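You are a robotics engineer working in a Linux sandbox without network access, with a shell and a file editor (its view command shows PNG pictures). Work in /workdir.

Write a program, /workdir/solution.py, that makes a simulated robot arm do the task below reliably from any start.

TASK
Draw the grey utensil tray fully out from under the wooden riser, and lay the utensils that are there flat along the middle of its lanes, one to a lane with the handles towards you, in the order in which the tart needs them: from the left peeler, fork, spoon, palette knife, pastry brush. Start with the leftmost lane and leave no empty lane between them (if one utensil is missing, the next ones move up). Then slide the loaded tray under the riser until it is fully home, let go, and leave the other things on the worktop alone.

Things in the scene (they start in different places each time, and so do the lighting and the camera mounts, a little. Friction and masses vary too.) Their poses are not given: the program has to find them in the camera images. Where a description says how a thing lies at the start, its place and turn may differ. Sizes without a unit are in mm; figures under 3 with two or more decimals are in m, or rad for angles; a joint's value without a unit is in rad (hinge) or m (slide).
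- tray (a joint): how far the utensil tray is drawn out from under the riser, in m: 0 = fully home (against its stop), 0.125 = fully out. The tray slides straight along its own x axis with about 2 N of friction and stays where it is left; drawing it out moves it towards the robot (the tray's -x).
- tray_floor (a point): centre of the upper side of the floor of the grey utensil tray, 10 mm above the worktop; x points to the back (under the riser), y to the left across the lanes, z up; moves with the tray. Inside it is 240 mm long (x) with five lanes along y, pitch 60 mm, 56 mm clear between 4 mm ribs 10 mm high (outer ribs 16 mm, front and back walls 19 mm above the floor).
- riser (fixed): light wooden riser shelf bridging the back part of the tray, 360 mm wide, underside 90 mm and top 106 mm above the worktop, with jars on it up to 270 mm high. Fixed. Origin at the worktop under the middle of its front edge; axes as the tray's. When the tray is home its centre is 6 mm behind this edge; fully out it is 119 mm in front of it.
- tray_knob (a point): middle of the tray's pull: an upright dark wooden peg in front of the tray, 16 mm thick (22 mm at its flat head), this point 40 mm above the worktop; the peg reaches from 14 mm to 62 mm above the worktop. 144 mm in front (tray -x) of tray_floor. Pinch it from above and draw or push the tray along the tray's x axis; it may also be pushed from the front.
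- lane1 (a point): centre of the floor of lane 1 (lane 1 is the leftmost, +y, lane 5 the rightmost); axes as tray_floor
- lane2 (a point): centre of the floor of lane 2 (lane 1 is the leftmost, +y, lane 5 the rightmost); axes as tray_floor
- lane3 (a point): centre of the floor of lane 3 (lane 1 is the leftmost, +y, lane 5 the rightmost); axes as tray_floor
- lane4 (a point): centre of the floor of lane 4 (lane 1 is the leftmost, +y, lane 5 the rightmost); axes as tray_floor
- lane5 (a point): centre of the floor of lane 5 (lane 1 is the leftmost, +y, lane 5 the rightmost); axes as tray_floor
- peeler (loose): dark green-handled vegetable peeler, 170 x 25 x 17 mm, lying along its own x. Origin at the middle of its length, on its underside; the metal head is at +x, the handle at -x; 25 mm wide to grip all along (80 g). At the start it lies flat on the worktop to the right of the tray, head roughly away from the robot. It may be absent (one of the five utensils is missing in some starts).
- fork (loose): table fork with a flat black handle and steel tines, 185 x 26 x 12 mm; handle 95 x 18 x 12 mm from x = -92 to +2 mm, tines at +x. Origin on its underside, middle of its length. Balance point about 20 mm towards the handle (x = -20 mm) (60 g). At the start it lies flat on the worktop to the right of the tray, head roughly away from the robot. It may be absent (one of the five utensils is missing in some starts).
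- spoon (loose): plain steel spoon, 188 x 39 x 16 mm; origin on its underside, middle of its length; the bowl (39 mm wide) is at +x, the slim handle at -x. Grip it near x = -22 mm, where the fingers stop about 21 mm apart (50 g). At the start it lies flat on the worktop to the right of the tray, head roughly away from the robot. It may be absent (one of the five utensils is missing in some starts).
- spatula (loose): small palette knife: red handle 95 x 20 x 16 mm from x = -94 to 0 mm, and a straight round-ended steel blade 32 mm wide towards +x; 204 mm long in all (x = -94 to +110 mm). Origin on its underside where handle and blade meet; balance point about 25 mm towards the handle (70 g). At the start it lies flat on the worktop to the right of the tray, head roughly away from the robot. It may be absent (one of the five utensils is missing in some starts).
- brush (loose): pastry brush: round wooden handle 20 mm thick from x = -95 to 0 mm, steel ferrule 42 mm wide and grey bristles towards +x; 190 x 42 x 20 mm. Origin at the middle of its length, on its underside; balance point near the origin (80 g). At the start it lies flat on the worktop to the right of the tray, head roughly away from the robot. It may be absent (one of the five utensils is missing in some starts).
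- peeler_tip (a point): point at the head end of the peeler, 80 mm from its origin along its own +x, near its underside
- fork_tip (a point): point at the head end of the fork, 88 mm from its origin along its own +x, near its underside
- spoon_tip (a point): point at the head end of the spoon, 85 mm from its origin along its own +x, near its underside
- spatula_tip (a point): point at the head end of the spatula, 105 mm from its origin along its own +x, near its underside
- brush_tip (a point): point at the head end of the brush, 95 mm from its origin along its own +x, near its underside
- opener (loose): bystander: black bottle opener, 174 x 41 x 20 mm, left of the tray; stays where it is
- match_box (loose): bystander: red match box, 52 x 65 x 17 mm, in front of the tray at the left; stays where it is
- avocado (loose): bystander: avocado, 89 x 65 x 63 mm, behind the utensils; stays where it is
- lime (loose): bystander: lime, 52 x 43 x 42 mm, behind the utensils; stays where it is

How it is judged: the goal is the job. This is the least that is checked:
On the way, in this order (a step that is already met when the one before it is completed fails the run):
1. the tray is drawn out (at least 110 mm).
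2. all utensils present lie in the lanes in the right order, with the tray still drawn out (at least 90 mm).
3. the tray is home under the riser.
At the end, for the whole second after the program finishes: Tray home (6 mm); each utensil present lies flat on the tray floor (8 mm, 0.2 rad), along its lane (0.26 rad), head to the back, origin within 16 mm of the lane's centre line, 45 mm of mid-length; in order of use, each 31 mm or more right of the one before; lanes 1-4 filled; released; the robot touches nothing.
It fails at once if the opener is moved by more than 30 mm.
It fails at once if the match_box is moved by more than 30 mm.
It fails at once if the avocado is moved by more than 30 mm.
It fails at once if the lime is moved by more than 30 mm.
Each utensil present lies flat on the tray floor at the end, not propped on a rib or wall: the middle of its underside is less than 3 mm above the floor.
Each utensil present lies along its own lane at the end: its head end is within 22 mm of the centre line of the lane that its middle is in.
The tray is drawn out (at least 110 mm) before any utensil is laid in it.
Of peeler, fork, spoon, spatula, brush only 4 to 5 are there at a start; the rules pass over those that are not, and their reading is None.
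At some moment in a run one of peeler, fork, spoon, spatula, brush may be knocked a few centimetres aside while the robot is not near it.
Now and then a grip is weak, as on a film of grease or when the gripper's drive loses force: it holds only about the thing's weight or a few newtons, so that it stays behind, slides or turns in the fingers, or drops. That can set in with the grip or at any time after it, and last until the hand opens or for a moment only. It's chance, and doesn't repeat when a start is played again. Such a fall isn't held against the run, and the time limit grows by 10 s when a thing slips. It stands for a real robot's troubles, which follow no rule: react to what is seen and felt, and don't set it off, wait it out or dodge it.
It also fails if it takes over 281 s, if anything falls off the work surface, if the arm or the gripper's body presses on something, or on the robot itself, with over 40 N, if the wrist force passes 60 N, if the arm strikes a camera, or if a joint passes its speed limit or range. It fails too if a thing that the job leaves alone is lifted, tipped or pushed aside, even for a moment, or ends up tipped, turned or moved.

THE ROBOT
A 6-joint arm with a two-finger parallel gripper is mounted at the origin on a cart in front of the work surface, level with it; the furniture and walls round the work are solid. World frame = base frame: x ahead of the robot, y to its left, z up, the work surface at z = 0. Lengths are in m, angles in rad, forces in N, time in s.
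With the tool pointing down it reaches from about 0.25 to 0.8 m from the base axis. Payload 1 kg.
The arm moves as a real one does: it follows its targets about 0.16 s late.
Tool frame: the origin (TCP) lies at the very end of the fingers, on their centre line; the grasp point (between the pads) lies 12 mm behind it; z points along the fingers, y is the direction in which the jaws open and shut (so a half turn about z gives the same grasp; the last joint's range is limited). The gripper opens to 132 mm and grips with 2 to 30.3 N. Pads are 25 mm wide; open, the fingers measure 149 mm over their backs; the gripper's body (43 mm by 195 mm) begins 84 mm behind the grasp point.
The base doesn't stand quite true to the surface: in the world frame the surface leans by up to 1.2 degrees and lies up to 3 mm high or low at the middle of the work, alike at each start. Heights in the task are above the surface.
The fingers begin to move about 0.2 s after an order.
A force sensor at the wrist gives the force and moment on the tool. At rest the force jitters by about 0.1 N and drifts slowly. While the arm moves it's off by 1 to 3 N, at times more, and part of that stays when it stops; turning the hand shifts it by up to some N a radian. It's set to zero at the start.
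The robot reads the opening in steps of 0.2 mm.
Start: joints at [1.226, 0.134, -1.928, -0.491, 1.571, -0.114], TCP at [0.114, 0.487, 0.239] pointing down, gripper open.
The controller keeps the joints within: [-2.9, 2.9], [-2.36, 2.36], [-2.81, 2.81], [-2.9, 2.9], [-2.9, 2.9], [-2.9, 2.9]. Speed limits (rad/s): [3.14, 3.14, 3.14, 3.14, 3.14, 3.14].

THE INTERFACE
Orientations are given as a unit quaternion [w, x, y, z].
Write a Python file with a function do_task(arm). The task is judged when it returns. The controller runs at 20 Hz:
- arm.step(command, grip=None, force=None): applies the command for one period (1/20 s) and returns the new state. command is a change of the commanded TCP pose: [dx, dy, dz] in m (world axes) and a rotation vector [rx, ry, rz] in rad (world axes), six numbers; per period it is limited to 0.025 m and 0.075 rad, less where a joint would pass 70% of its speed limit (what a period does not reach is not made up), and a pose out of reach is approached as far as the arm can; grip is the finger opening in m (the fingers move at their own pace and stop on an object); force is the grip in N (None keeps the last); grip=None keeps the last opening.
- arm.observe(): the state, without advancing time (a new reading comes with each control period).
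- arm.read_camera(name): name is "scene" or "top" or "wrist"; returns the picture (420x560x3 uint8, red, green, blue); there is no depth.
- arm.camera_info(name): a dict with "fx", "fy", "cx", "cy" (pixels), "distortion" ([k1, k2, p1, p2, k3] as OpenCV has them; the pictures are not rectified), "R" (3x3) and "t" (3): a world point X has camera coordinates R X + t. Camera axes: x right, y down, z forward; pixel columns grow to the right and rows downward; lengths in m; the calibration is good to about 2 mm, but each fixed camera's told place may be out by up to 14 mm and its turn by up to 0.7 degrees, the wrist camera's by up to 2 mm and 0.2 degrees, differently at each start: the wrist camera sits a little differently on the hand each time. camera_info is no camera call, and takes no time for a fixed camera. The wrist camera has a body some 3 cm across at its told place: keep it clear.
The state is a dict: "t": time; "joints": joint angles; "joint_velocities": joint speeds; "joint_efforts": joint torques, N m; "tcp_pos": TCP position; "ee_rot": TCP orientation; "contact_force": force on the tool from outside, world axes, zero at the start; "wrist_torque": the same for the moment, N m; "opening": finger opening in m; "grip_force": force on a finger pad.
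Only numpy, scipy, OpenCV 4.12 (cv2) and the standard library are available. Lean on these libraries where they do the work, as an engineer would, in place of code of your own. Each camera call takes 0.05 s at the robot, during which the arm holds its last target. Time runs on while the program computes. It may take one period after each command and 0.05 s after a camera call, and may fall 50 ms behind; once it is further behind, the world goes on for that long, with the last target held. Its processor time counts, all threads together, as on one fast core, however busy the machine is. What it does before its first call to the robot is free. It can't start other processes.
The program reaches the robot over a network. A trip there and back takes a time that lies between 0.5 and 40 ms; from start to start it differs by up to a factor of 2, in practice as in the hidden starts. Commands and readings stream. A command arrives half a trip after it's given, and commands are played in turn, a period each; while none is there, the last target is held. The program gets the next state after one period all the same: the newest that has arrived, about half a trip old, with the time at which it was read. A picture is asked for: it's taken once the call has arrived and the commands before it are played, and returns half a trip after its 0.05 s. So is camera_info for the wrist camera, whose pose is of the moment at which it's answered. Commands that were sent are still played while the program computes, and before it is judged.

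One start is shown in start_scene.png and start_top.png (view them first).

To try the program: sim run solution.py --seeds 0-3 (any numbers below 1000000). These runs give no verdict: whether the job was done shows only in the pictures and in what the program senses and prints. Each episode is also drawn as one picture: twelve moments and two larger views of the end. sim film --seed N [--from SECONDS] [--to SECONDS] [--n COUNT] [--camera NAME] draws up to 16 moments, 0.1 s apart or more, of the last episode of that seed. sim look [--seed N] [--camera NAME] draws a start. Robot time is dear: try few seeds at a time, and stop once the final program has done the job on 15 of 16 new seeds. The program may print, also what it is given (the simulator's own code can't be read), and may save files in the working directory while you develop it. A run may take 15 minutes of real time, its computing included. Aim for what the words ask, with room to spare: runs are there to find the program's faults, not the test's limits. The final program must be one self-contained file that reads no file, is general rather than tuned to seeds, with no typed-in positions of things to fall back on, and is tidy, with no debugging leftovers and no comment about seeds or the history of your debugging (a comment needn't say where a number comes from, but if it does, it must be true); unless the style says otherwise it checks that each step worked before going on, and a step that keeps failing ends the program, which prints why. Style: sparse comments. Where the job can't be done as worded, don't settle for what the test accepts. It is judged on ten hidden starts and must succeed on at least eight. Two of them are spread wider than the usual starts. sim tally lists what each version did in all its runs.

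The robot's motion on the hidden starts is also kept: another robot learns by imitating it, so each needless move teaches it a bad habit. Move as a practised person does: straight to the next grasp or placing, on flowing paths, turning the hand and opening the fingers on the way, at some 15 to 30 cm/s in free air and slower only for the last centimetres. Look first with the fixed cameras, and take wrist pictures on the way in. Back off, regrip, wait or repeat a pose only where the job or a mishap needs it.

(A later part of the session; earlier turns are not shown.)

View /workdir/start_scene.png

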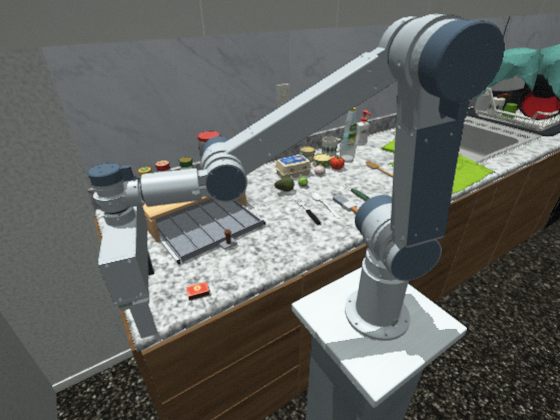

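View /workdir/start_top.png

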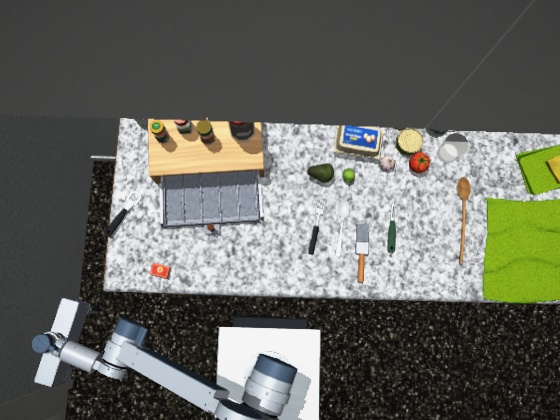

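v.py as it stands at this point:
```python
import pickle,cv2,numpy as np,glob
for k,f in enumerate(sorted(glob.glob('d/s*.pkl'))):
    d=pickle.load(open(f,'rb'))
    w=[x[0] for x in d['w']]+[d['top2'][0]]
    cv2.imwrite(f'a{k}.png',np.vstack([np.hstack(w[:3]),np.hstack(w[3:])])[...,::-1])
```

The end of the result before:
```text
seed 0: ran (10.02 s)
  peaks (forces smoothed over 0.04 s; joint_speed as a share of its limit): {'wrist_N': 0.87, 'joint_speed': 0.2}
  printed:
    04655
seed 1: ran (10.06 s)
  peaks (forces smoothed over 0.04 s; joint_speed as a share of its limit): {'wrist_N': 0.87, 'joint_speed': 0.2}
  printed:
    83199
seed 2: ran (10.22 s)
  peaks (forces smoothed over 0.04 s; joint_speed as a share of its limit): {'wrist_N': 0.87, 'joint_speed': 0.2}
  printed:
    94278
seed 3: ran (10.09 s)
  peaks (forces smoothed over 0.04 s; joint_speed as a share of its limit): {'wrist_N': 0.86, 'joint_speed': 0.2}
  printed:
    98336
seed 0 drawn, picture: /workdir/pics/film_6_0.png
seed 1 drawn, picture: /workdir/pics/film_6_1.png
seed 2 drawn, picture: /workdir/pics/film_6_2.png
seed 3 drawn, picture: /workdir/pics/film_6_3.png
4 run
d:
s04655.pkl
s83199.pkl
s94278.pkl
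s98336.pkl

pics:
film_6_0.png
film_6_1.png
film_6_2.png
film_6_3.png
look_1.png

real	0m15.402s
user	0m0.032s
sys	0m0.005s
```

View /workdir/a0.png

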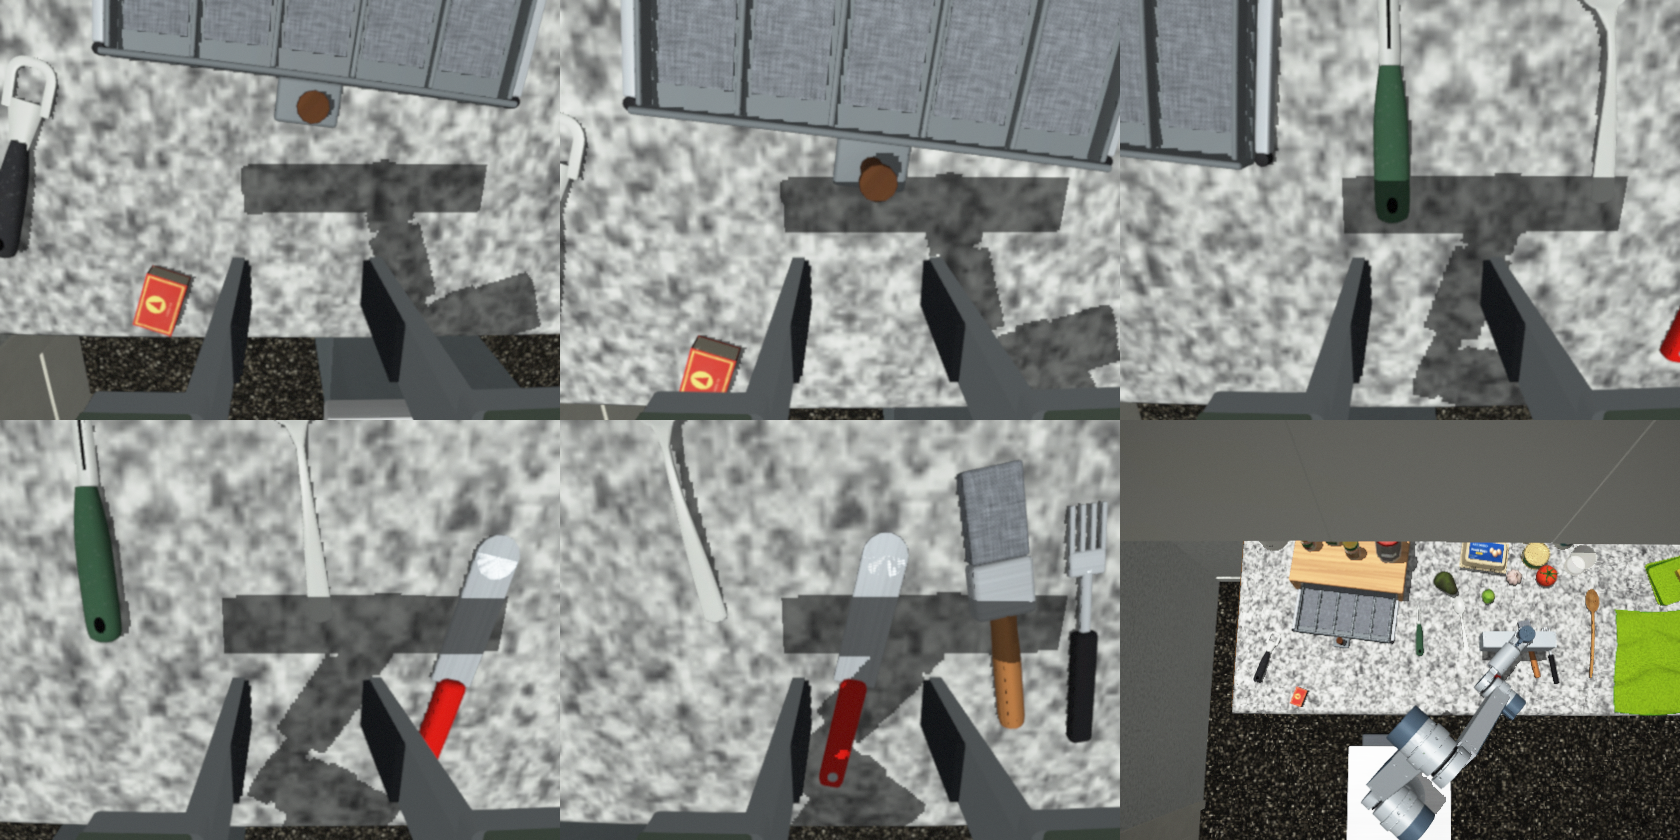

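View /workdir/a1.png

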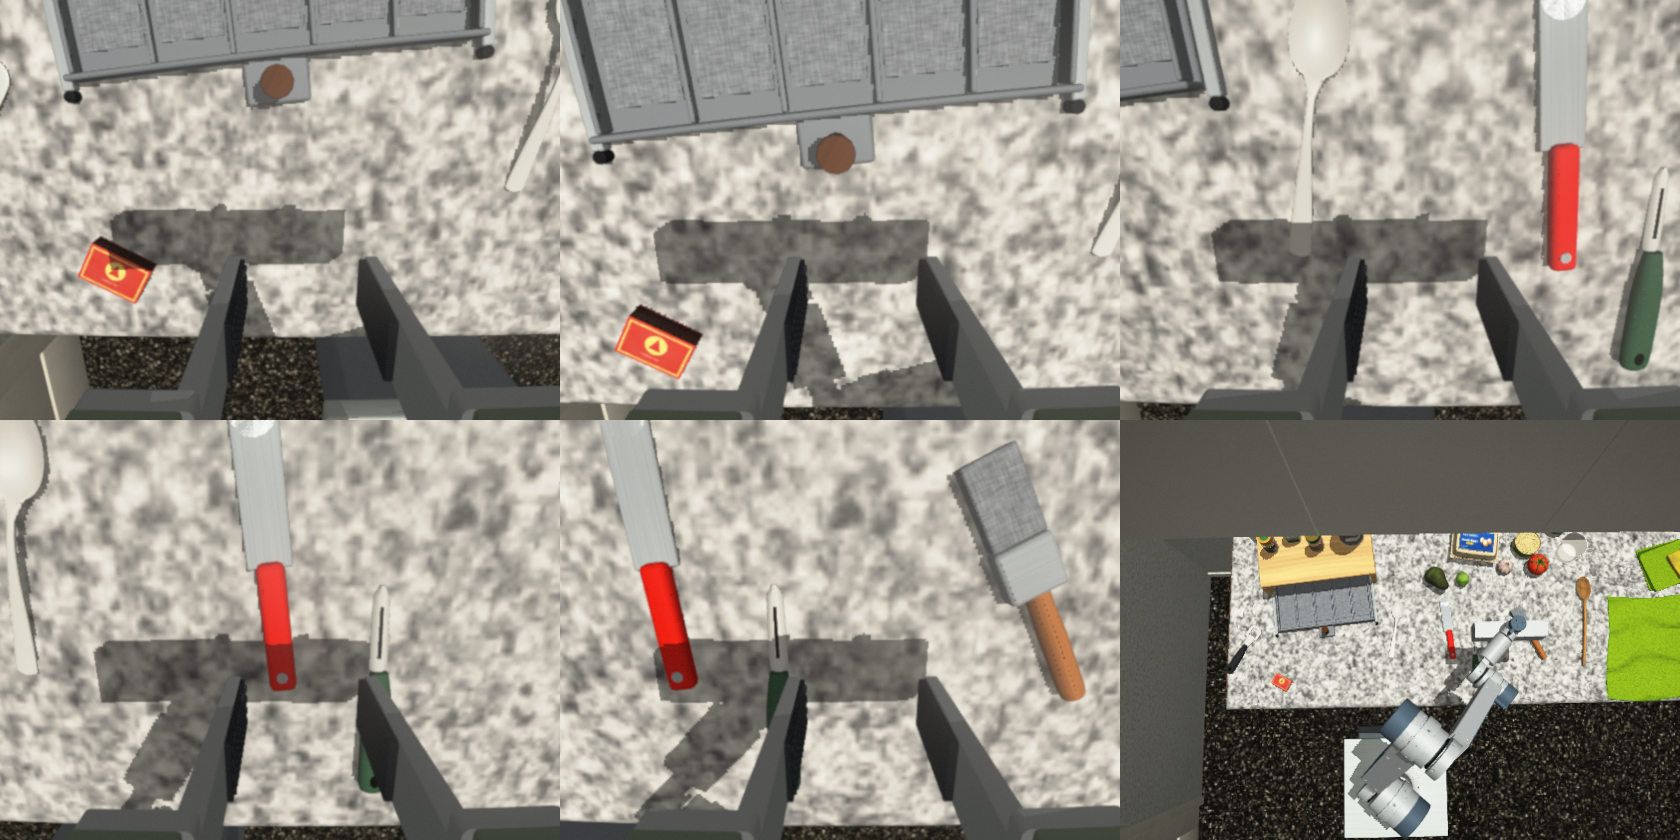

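```bash
cd /workdir; cat > touch.py <<'E'
import numpy as np, cv2, pickle, os, time
from scipy.spatial.transform import Rotation as Ro
def Rq(q): return Ro.from_quat([*q[1:],q[0]])
def down(y): return Ro.from_euler('z',y)*Ro.from_euler('x',np.pi)
def do_task(arm):
    s=arm.observe()
    out={'s':s,'w':[],'log':[]}
    P=s['tcp_pos'].copy(); R=Rq(s['ee_rot'])
    def step(p,r,g=None):
        nonlocal P,R,s
        s=arm.step(np.r_[p-P,(r*R.inv()).as_rotvec()],grip=g); P=p;R=r
        out['log'].append((P.copy(),s))
    def go(p,y,g=None,v=.25):
        p=np.array(p,float);p0=P.copy();r0=R;dr=(down(y)*r0.inv()).as_rotvec()
        n=int(max(np.linalg.norm(p-p0)/v,np.linalg.norm(dr)/1.2)*1.5*20)+2
        for i in range(1,n+1):
            u=i/n;u=u*u*(3-2*u)
            step(p0+u*(p-p0),Ro.from_rotvec(dr*u)*r0,g)
    def hold(n):
        for _ in range(n): step(P,R)
    def touch(x,y):
        go([x,y,.08],0,.02);go([x,y,.014],0);hold(5);f0=s['contact_force'][2];tr=[]
        while s['contact_force'][2]-f0<4 and P[2]>-.02:
            step(P-[0,0,.0005],R);tr.append((P[2]*1e3,s['tcp_pos'][2]*1e3,s['contact_force'][2]-f0))
        hold(3);tr.append((P[2]*1e3,s['tcp_pos'][2]*1e3,s['contact_force'][2]-f0))
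        print(x,y,s['tcp_pos'],np.round(tr[-7:],2).tolist())
        go([x,y,.08],0)
    go([.36,.2,.12],0,.02)
    for p in [(.33,.2),(.42,.1),(.33,-.05),(.60,-.07),(.33,-.4),(.6,-.4)]: touch(*p)
    go([.55,-.13,.12],0,.05);hold(7);out['w'].append((arm.read_camera('wrist'),arm.camera_info('wrist'),s))
    go([.50,-.16,.12],0,.05);hold(7);out['w'].append((arm.read_camera('wrist'),arm.camera_info('wrist'),s))
    # timing
    for k in range(3):
        t=[arm.observe()['t']];arm.read_camera('wrist');t.append(arm.observe()['t']);step(P,R);t.append(s['t']);arm.camera_info('wrist');t.append(arm.observe()['t']);step(P,R);t.append(s['t']);print(t)
    pickle.dump(out,open(f'/workdir/d/touch.pkl','wb'))
E
time sim run touch.py --seeds 0
cat > lib0.py <<'E'
import pickle,cv2,numpy as np,glob
def proj(info,X):
    c=X@info['R'].T+info['t']; x=c[...,0]/c[...,2]; y=c[...,1]/c[...,2]; f=1+info['distortion'][0]*(x*x+y*y)
    return np.stack([info['fx']*x*f+info['cx'],info['fy']*y*f+info['cy']],-1)
def ortho(img,info,x0,x1,y0,y1,z,res):
    xs=np.arange(x1,x0,-res);ys=np.arange(y1,y0,-res)
    X=np.stack(np.broadcast_arrays(xs[:,None],ys[None],z),-1)
    return cv2.remap(img,proj(info,X).astype(np.float32),None,cv2.INTER_CUBIC)
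E
cat > v.py <<'E'
from lib0 import *
o=[]
for k,f in enumerate(sorted(glob.glob('d/s*.pkl'))):
    d=pickle.load(open(f,'rb'))
    o.append(ortho(*d['top'],.25,.8,-.6,.5,0,.0014))
cv2.imwrite('a.png',np.vstack([np.hstack(o[:2]),np.hstack(o[2:])])[...,::-1])
E
python3 v.py
```

View /workdir/a.png

```text
seed 0: ran (33.27 s)
  peaks (forces smoothed over 0.04 s; joint_speed as a share of its limit): {'wrist_N': 50.54, 'joint_speed': 0.37}
  printed:
    0.33 0.2 [ 0.33009034  0.2002547  -0.0019443 ] [[-1.5, 0.54, 0.11], [-2.0, 0.05, -0.01], [-2.5, -0.43, -0.33], [-3.0, -0.92, 0.27], [-3.5, -1.41, 0.49], [-4.0, -1.81, 9.75], [-4.0, -1.94, 38.38]]
    0.42 0.1 [ 0.41992666  0.10021824 -0.00105566] [[-0.5, 1.15, 0.46], [-1.0, 0.78, 0.5], [-1.5, 0.4, 0.32], [-2.0, -0.03, 0.22], [-2.5, -0.51, 0.24], [-3.0, -0.92, 8.06], [-3.0, -1.06, 36.58]]
    0.33 -0.05 [ 0.33019387 -0.04983407 -0.00274267] [[-2.5, -0.38, 0.06], [-3.0, -0.89, 0.09], [-3.5, -1.37, -0.12], [-4.0, -1.89, -0.12], [-4.5, -2.37, 0.15], [-5.0, -2.64, 16.23], [-5.0, -2.74, 43.61]]
    0.6 -0.07 [ 0.60423918 -0.07106656  0.01837176] [[13.5, 18.42, -0.28], [13.0, 18.41, 0.34], [12.5, 18.41, 2.05], [12.0, 18.39, 4.21], [12.0, 18.37, 9.18]]
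    0.33 -0.4 [ 0.33004056 -0.39982973 -0.00335912] [[-3.0, -1.09, -0.06], [-3.5, -1.54, -0.01], [-4.0, -2.01, 0.17], [-4.5, -2.49, 0.3], [-5.0, -2.96, 0.07], [-5.5, -3.29, 12.31], [-5.5, -3.36, 27.22]]
    0.6 -0.4 [ 5.99680349e-01 -3.99259331e-01  2.53361061e-04] [[1.5, 2.88, 0.43], [1.0, 2.34, 0.76], [0.5, 1.76, 0.36], [-0.0, 1.19, 0.57], [-0.5, 0.64, 0.54], [-1.0, 0.29, 5.38], [-1.0, 0.25, 11.28]]
    [31.4083, 31.475, 31.525, 31.5417, 31.5917]
    [31.5917, 31.6583, 31.7083, 31.725, 31.775]
    [31.775, 31.8417, 31.8917, 31.9083, 31.9583]
seed 0 drawn, picture: /workdir/pics/film_7_0.png
1 run

real	0m20.067s
user	0m0.027s
sys	0m0.007s
```

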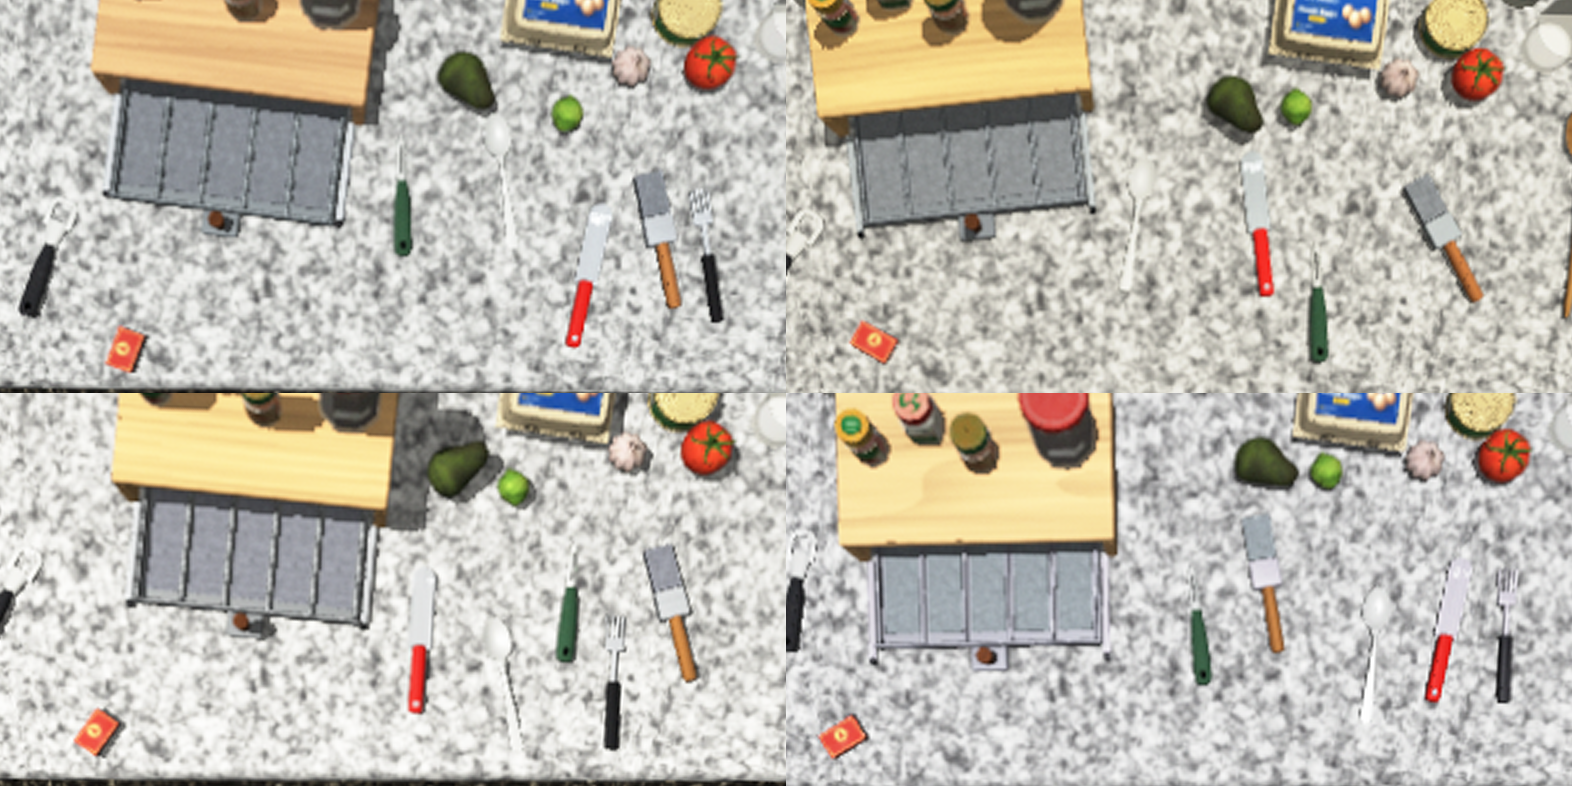

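```bash
cd /workdir; cat >> lib0.py <<'E'
from scipy.spatial.transform import Rotation as Ro
def surf(x,y): return -0.0068+0.0132*x+0.0025*y
def patch(img,info,pose,z,xr,yr,res,grid=True):
    xs=np.arange(xr[1],xr[0],-res);ys=np.arange(yr[1],yr[0],-res)
    c,s=np.cos(pose[2]),np.sin(pose[2])
    X=pose[0]+c*xs[:,None]-s*ys[None];Y=pose[1]+s*xs[:,None]+c*ys[None]
    o=cv2.remap(img,proj(info,np.stack([X,Y,surf(X,Y)+z],-1)).astype(np.float32),None,cv2.INTER_CUBIC)
    if grid:
        for g in range(-400,400,10):
            r=int(round((xr[1]-g/1e3)/res));cc=int(round((yr[1]-g/1e3)/res))
            if 0<=r<len(xs):
                cv2.line(o,(0,r),(6,r),(0,0,255),1)
                if g%20==0: cv2.putText(o,str(g),(8,r+4),0,.35,(0,0,255),1)
            if 0<=cc<len(ys):
                cv2.line(o,(cc,0),(cc,6),(0,0,255),1)
                if g%20==0: cv2.putText(o,str(g),(cc-8,18),0,.35,(0,0,255),1)
    return o
def back(info,uv,z):
    K=np.array([[info['fx'],0,info['cx']],[0,info['fy'],info['cy']],[0,0,1]])
    n=cv2.undistortPoints(np.array([[uv]],float),K,info['distortion'])[0,0]
    d=info['R'].T@np.r_[n,1];o=-info['R'].T@info['t'];zz=z
    for _ in range(3):
        p=o+d*(zz-o[2])/d[2];zz=z+surf(p[0],p[1])
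    return p[:2]
E
cat > v.py <<'E'
from lib0 import *
A=pickle.load(open('d/s04655.pkl','rb'));B=pickle.load(open('d/s83199.pkl','rb'));T=pickle.load(open('d/touch.pkl','rb'))
def U(w,a,b,z,x0):
    p=back(w[1],a,z);q=back(w[1],b,z);th=np.arctan2(*(q-p)[::-1])
    o=p-x0*np.array([np.cos(th),np.sin(th)]);print(o,th)
    return patch(w[0],w[1],[*o,th],z,(-.11,.125),(-.035,.035),.00025)
o=[U(B['w'][2],(515,370),(541,168),.009,-.085),U(A['w'][4],(519,321),(527,85),.008,-.092),U(B['w'][2],(181,256),(199,30),.010,-.094),
U(A['w'][4],(270,366),(328,113),.008,-.094),U(A['w'][4],(453,308),(430,48),.010,-.095)]
cv2.imwrite('a.png',np.hstack(o)[...,::-1])
w=B['w'][1];k=back(w[1],(276,153),.062);print(k)
o=[patch(w[0],w[1],[*k,.085],.029,(-.03,.13),(-.19,.19),.00025)]
w=A['w'][1];k=back(w[1],(318,183),.062);print(k)
o+=[patch(w[0],w[1],[*k,-.105],.02,(-.03,.13),(-.19,.19),.00025)]
cv2.imwrite('b.png',np.vstack(o)[...,::-1])
cv2.imwrite('c.png',np.hstack([w[0] for w in T['w']])[...,::-1])
L=A['log']
for P,s in L[::6]: print(round(s['t'],2),np.round(P*1e3,1),np.round((s['tcp_pos']-P)*1e3,1),np.round(s['contact_force'],1),s['opening'])
E
python3 v.py
```

View /workdir/a.png

View /workdir/b.png

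View /workdir/c.png

```text
[ 0.38392138 -0.26208454] 0.09036670924389992
[ 0.43777828 -0.48881425] 0.16109782759576263
[ 0.49951917 -0.00956233] -0.1454366147934686
[ 0.39775002 -0.31911399] -0.19485130659516076
[ 0.45415185 -0.42545739] 0.2117643136956335
[0.49032811 0.21275557]
[0.47368776 0.18954061]
0.17 [114.7 486.2 238. ] [-0.3  0.4  0.1] [ 0.  0. -0.] 0.131827
0.47 [129.  471.8 234. ] [-10.3  12.1   4. ] [ 0.2  0.1 -0.2] 0.109414
0.78 [160.5 440.2 225.4] [-18.4  19.1   5.7] [-1.6  0.5  1. ] 0.051333000000000004
1.07 [203.7 396.9 213.6] [-24.   24.8   7.4] [-0.1  1.5  0.3] 0.049887
1.38 [253.  347.5 200.2] [-26.9  27.7   8.2] [-0.1  1.7 -1.4] 0.049887
1.68 [302.7 297.6 186.6] [-26.7  27.4   9. ] [ 0.1 -0.9 -0.3] 0.049887
1.98 [347.2 252.9 174.4] [-23.1  24.2  10.2] [ 0.4 -1.3 -0.1] 0.049887
2.27 [381.1 218.9 165.2] [-19.2  16.3   5.8] [1.4 0.1 0.3] 0.049887
2.58 [398.7 201.3 160.4] [-8.7  7.4  3.1] [ 0.2 -0.7  0.2] 0.049887
2.88 [400. 200. 160.] [-0.5  0.4  0.5] [ 0.4 -0.7 -0.2] 0.049887
3.26 [410.4 200.  147. ] [-9.7  0.5 13.1] [ 0.4 -0.4  0.4] 0.049887
3.56 [440. 200. 110.] [-12.4   0.4  16.5] [ 1.4 -2.  -1. ] 0.049887
3.86 [440. 200. 110.] [-0.3  0.1  0.6] [ 0.4 -0.6 -0. ] 0.049887
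4.24 [440.  184.5 110. ] [ 1.5 13.6  1.2] [ 0.6 -0.5  0.4] 0.049887
4.54 [440.  134.4 110. ] [ 0.6 30.   0. ] [ 1.2  0.8 -0.7] 0.049887
4.84 [440.  66. 110.] [ 0.7 38.4  0.3] [ 0.3 -0.9 -0.2] 0.049887
5.14 [440.   -3.8 110. ] [ 0.7 37.4  0.3] [-1.9 -1.5 -2.8] 0.049887
5.44 [440.  -58.1 110. ] [-0.5 27.1  0.3] [ 0.2 -0.6  0.3] 0.049887
5.74 [440. -80. 110.] [-0.7  7.6  1.6] [ 0.8 -1.3  0.8] 0.049887
6.04 [440. -80. 110.] [-0.2  0.4  0.6] [ 0.6 -0.5 -0.1] 0.049887
6.42 [ 440.  -107.8  110. ] [ 0.  22.8  0.5] [-0.4  0.1 -0.7] 0.049887
6.72 [ 440.  -172.2  110. ] [ 0.3 35.3  0.5] [ 1.2 -0.7  0.7] 0.049887
7.03 [ 440. -200.  110.] [0.  7.8 0.5] [ 0.5 -1.6  0.1] 0.049887
7.33 [ 440. -200.  110.] [-0.1  0.6  0.4] [ 0.7 -0.3 -0.1] 0.049887
7.71 [ 440. -238.  110.] [ 0.3 28.   0.5] [ 0.2  1.1 -0.3] 0.049887
8.01 [ 440.  -301.2  110. ] [ 0.3 33.   0.5] [-0.1 -1.3 -0.6] 0.049887
8.31 [ 440. -320.  110.] [-0.2  3.3  0.4] [ 0.3 -1.4 -0.1] 0.049887
```

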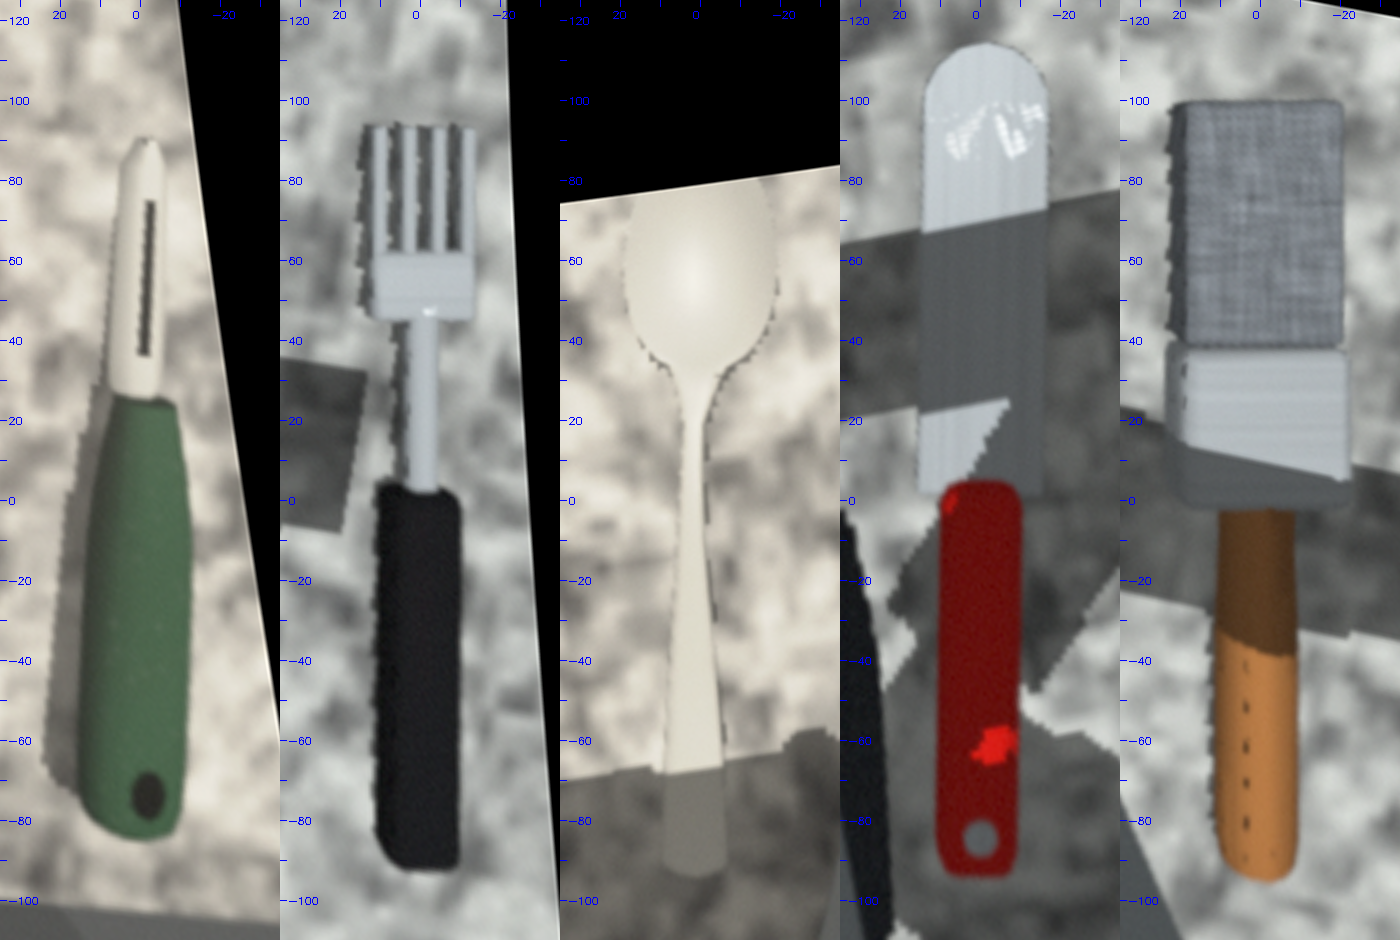

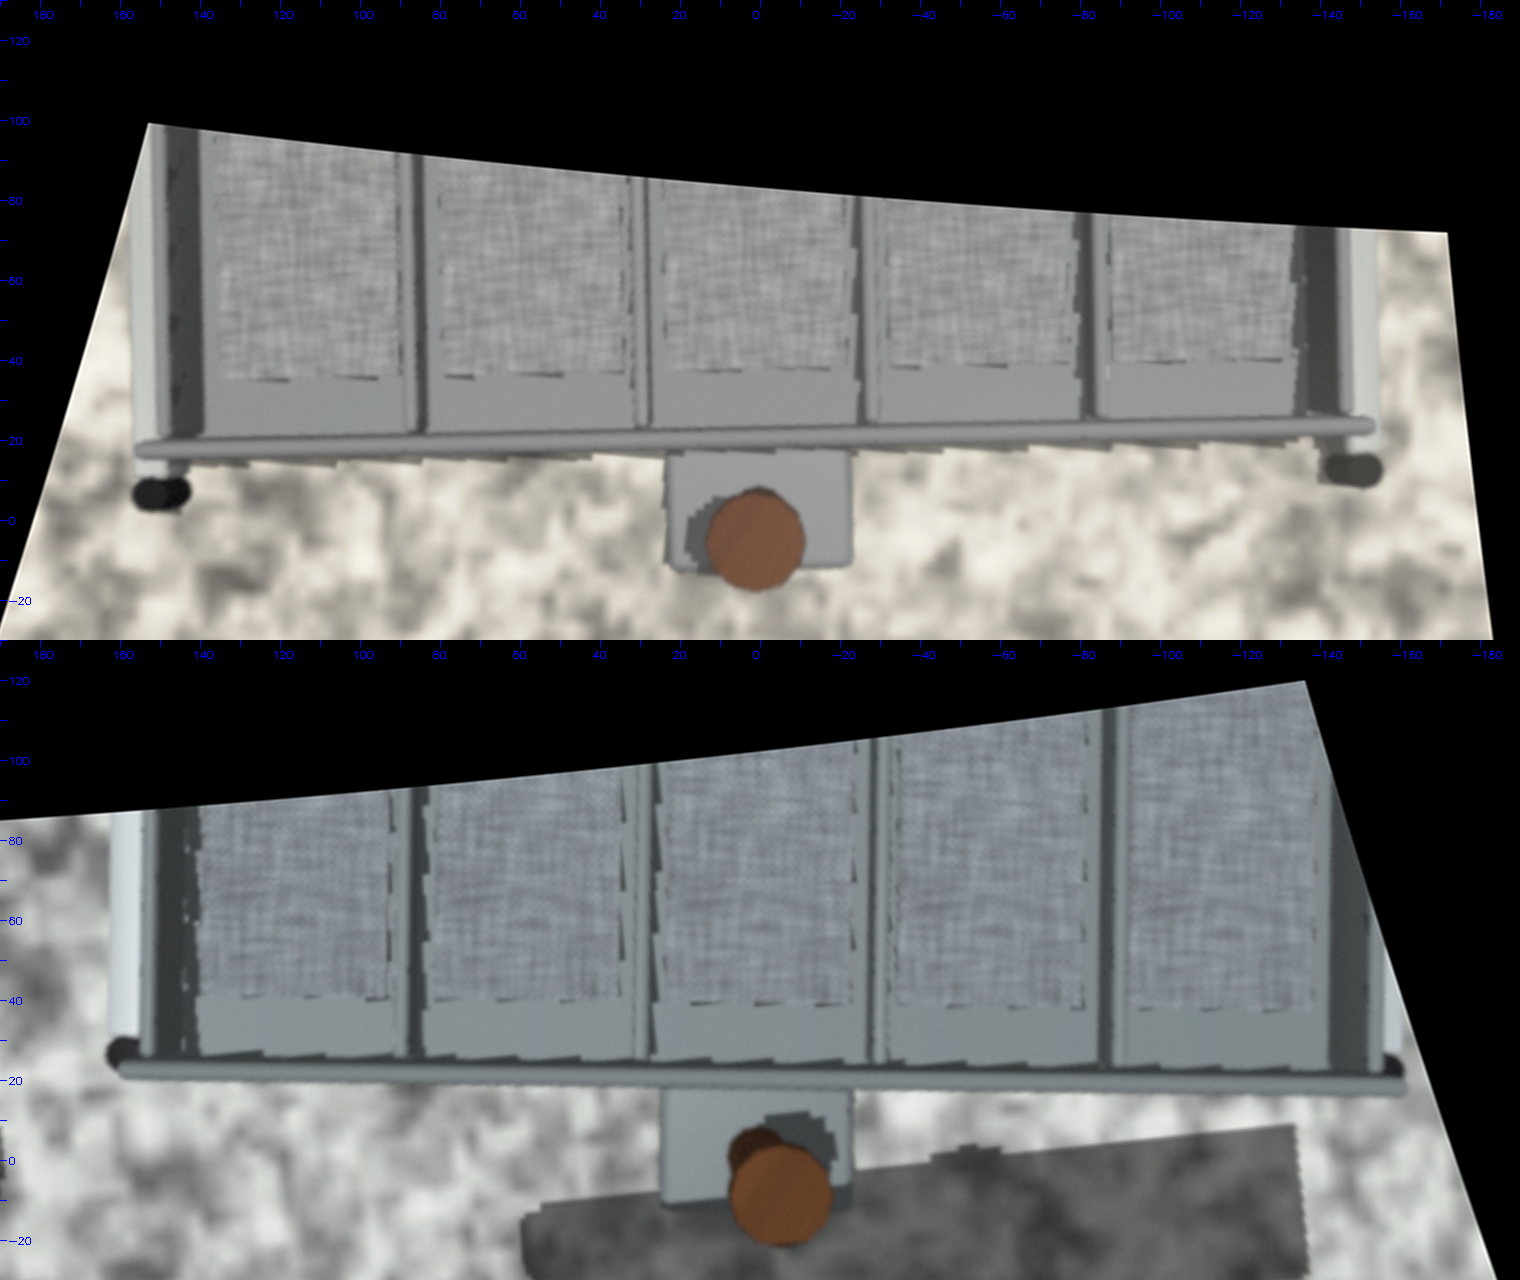

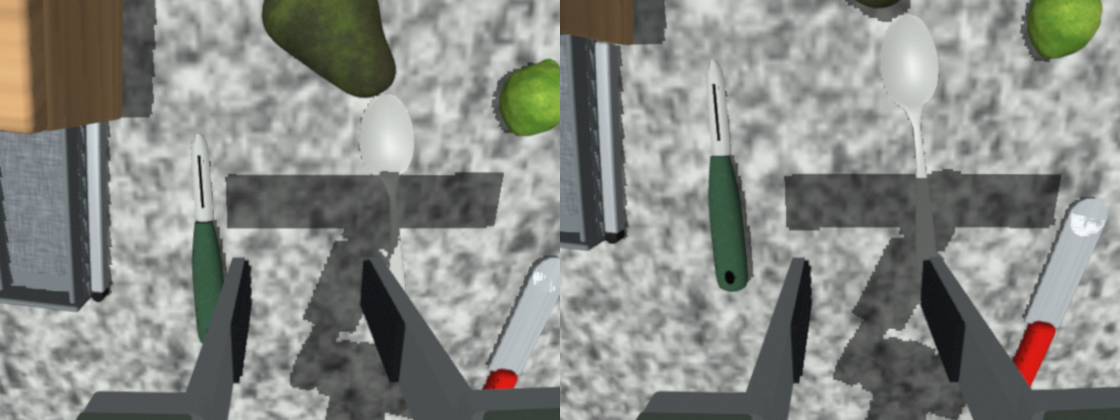

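```bash
cd /workdir; mkdir -p t; cat > still.py <<'E'
import pickle
def do_task(arm):
    out={c:(arm.read_camera(c),arm.camera_info(c)) for c in ['top','scene']}
    key='%05d'%(abs(out['top'][1]['t'][1])*1e7%1e5); print('key',key)
    pickle.dump(out,open(f'/workdir/t/{key}.pkl','wb'))
E
sim run still.py --seeds 0-29 > still.log; grep -E "^seed.*ran|key" still.log | paste - - | awk '{gsub(":","",$2); print $2,$NF}' | while read s k; do mv t/$k.pkl t/s$(printf %02d $s).pkl; done; ls t
cat > v.py <<'E'
from lib0 import *
o=[ortho(*pickle.load(open(f,'rb'))['top'],.25,.8,-.7,.45,0,.0025) for f in sorted(glob.glob('t/s*.pkl'))]
for i,a in enumerate(o): cv2.putText(a,str(i),(5,20),0,.7,(255,0,0),2)
o=o[2:]
cv2.imwrite('a.png',np.vstack([np.hstack(o[i:i+4]) for i in range(0,28,4)])[...,::-1])
E
python3 v.py
```

View /workdir/a.png

```text
s00.pkl
s01.pkl
s02.pkl
s03.pkl
s04.pkl
s05.pkl
s06.pkl
s07.pkl
s08.pkl
s09.pkl
s10.pkl
s11.pkl
s12.pkl
s13.pkl
s14.pkl
s15.pkl
s16.pkl
s17.pkl
s18.pkl
s19.pkl
s20.pkl
s21.pkl
s22.pkl
s23.pkl
s24.pkl
s25.pkl
s26.pkl
s27.pkl
s28.pkl
s29.pkl
```

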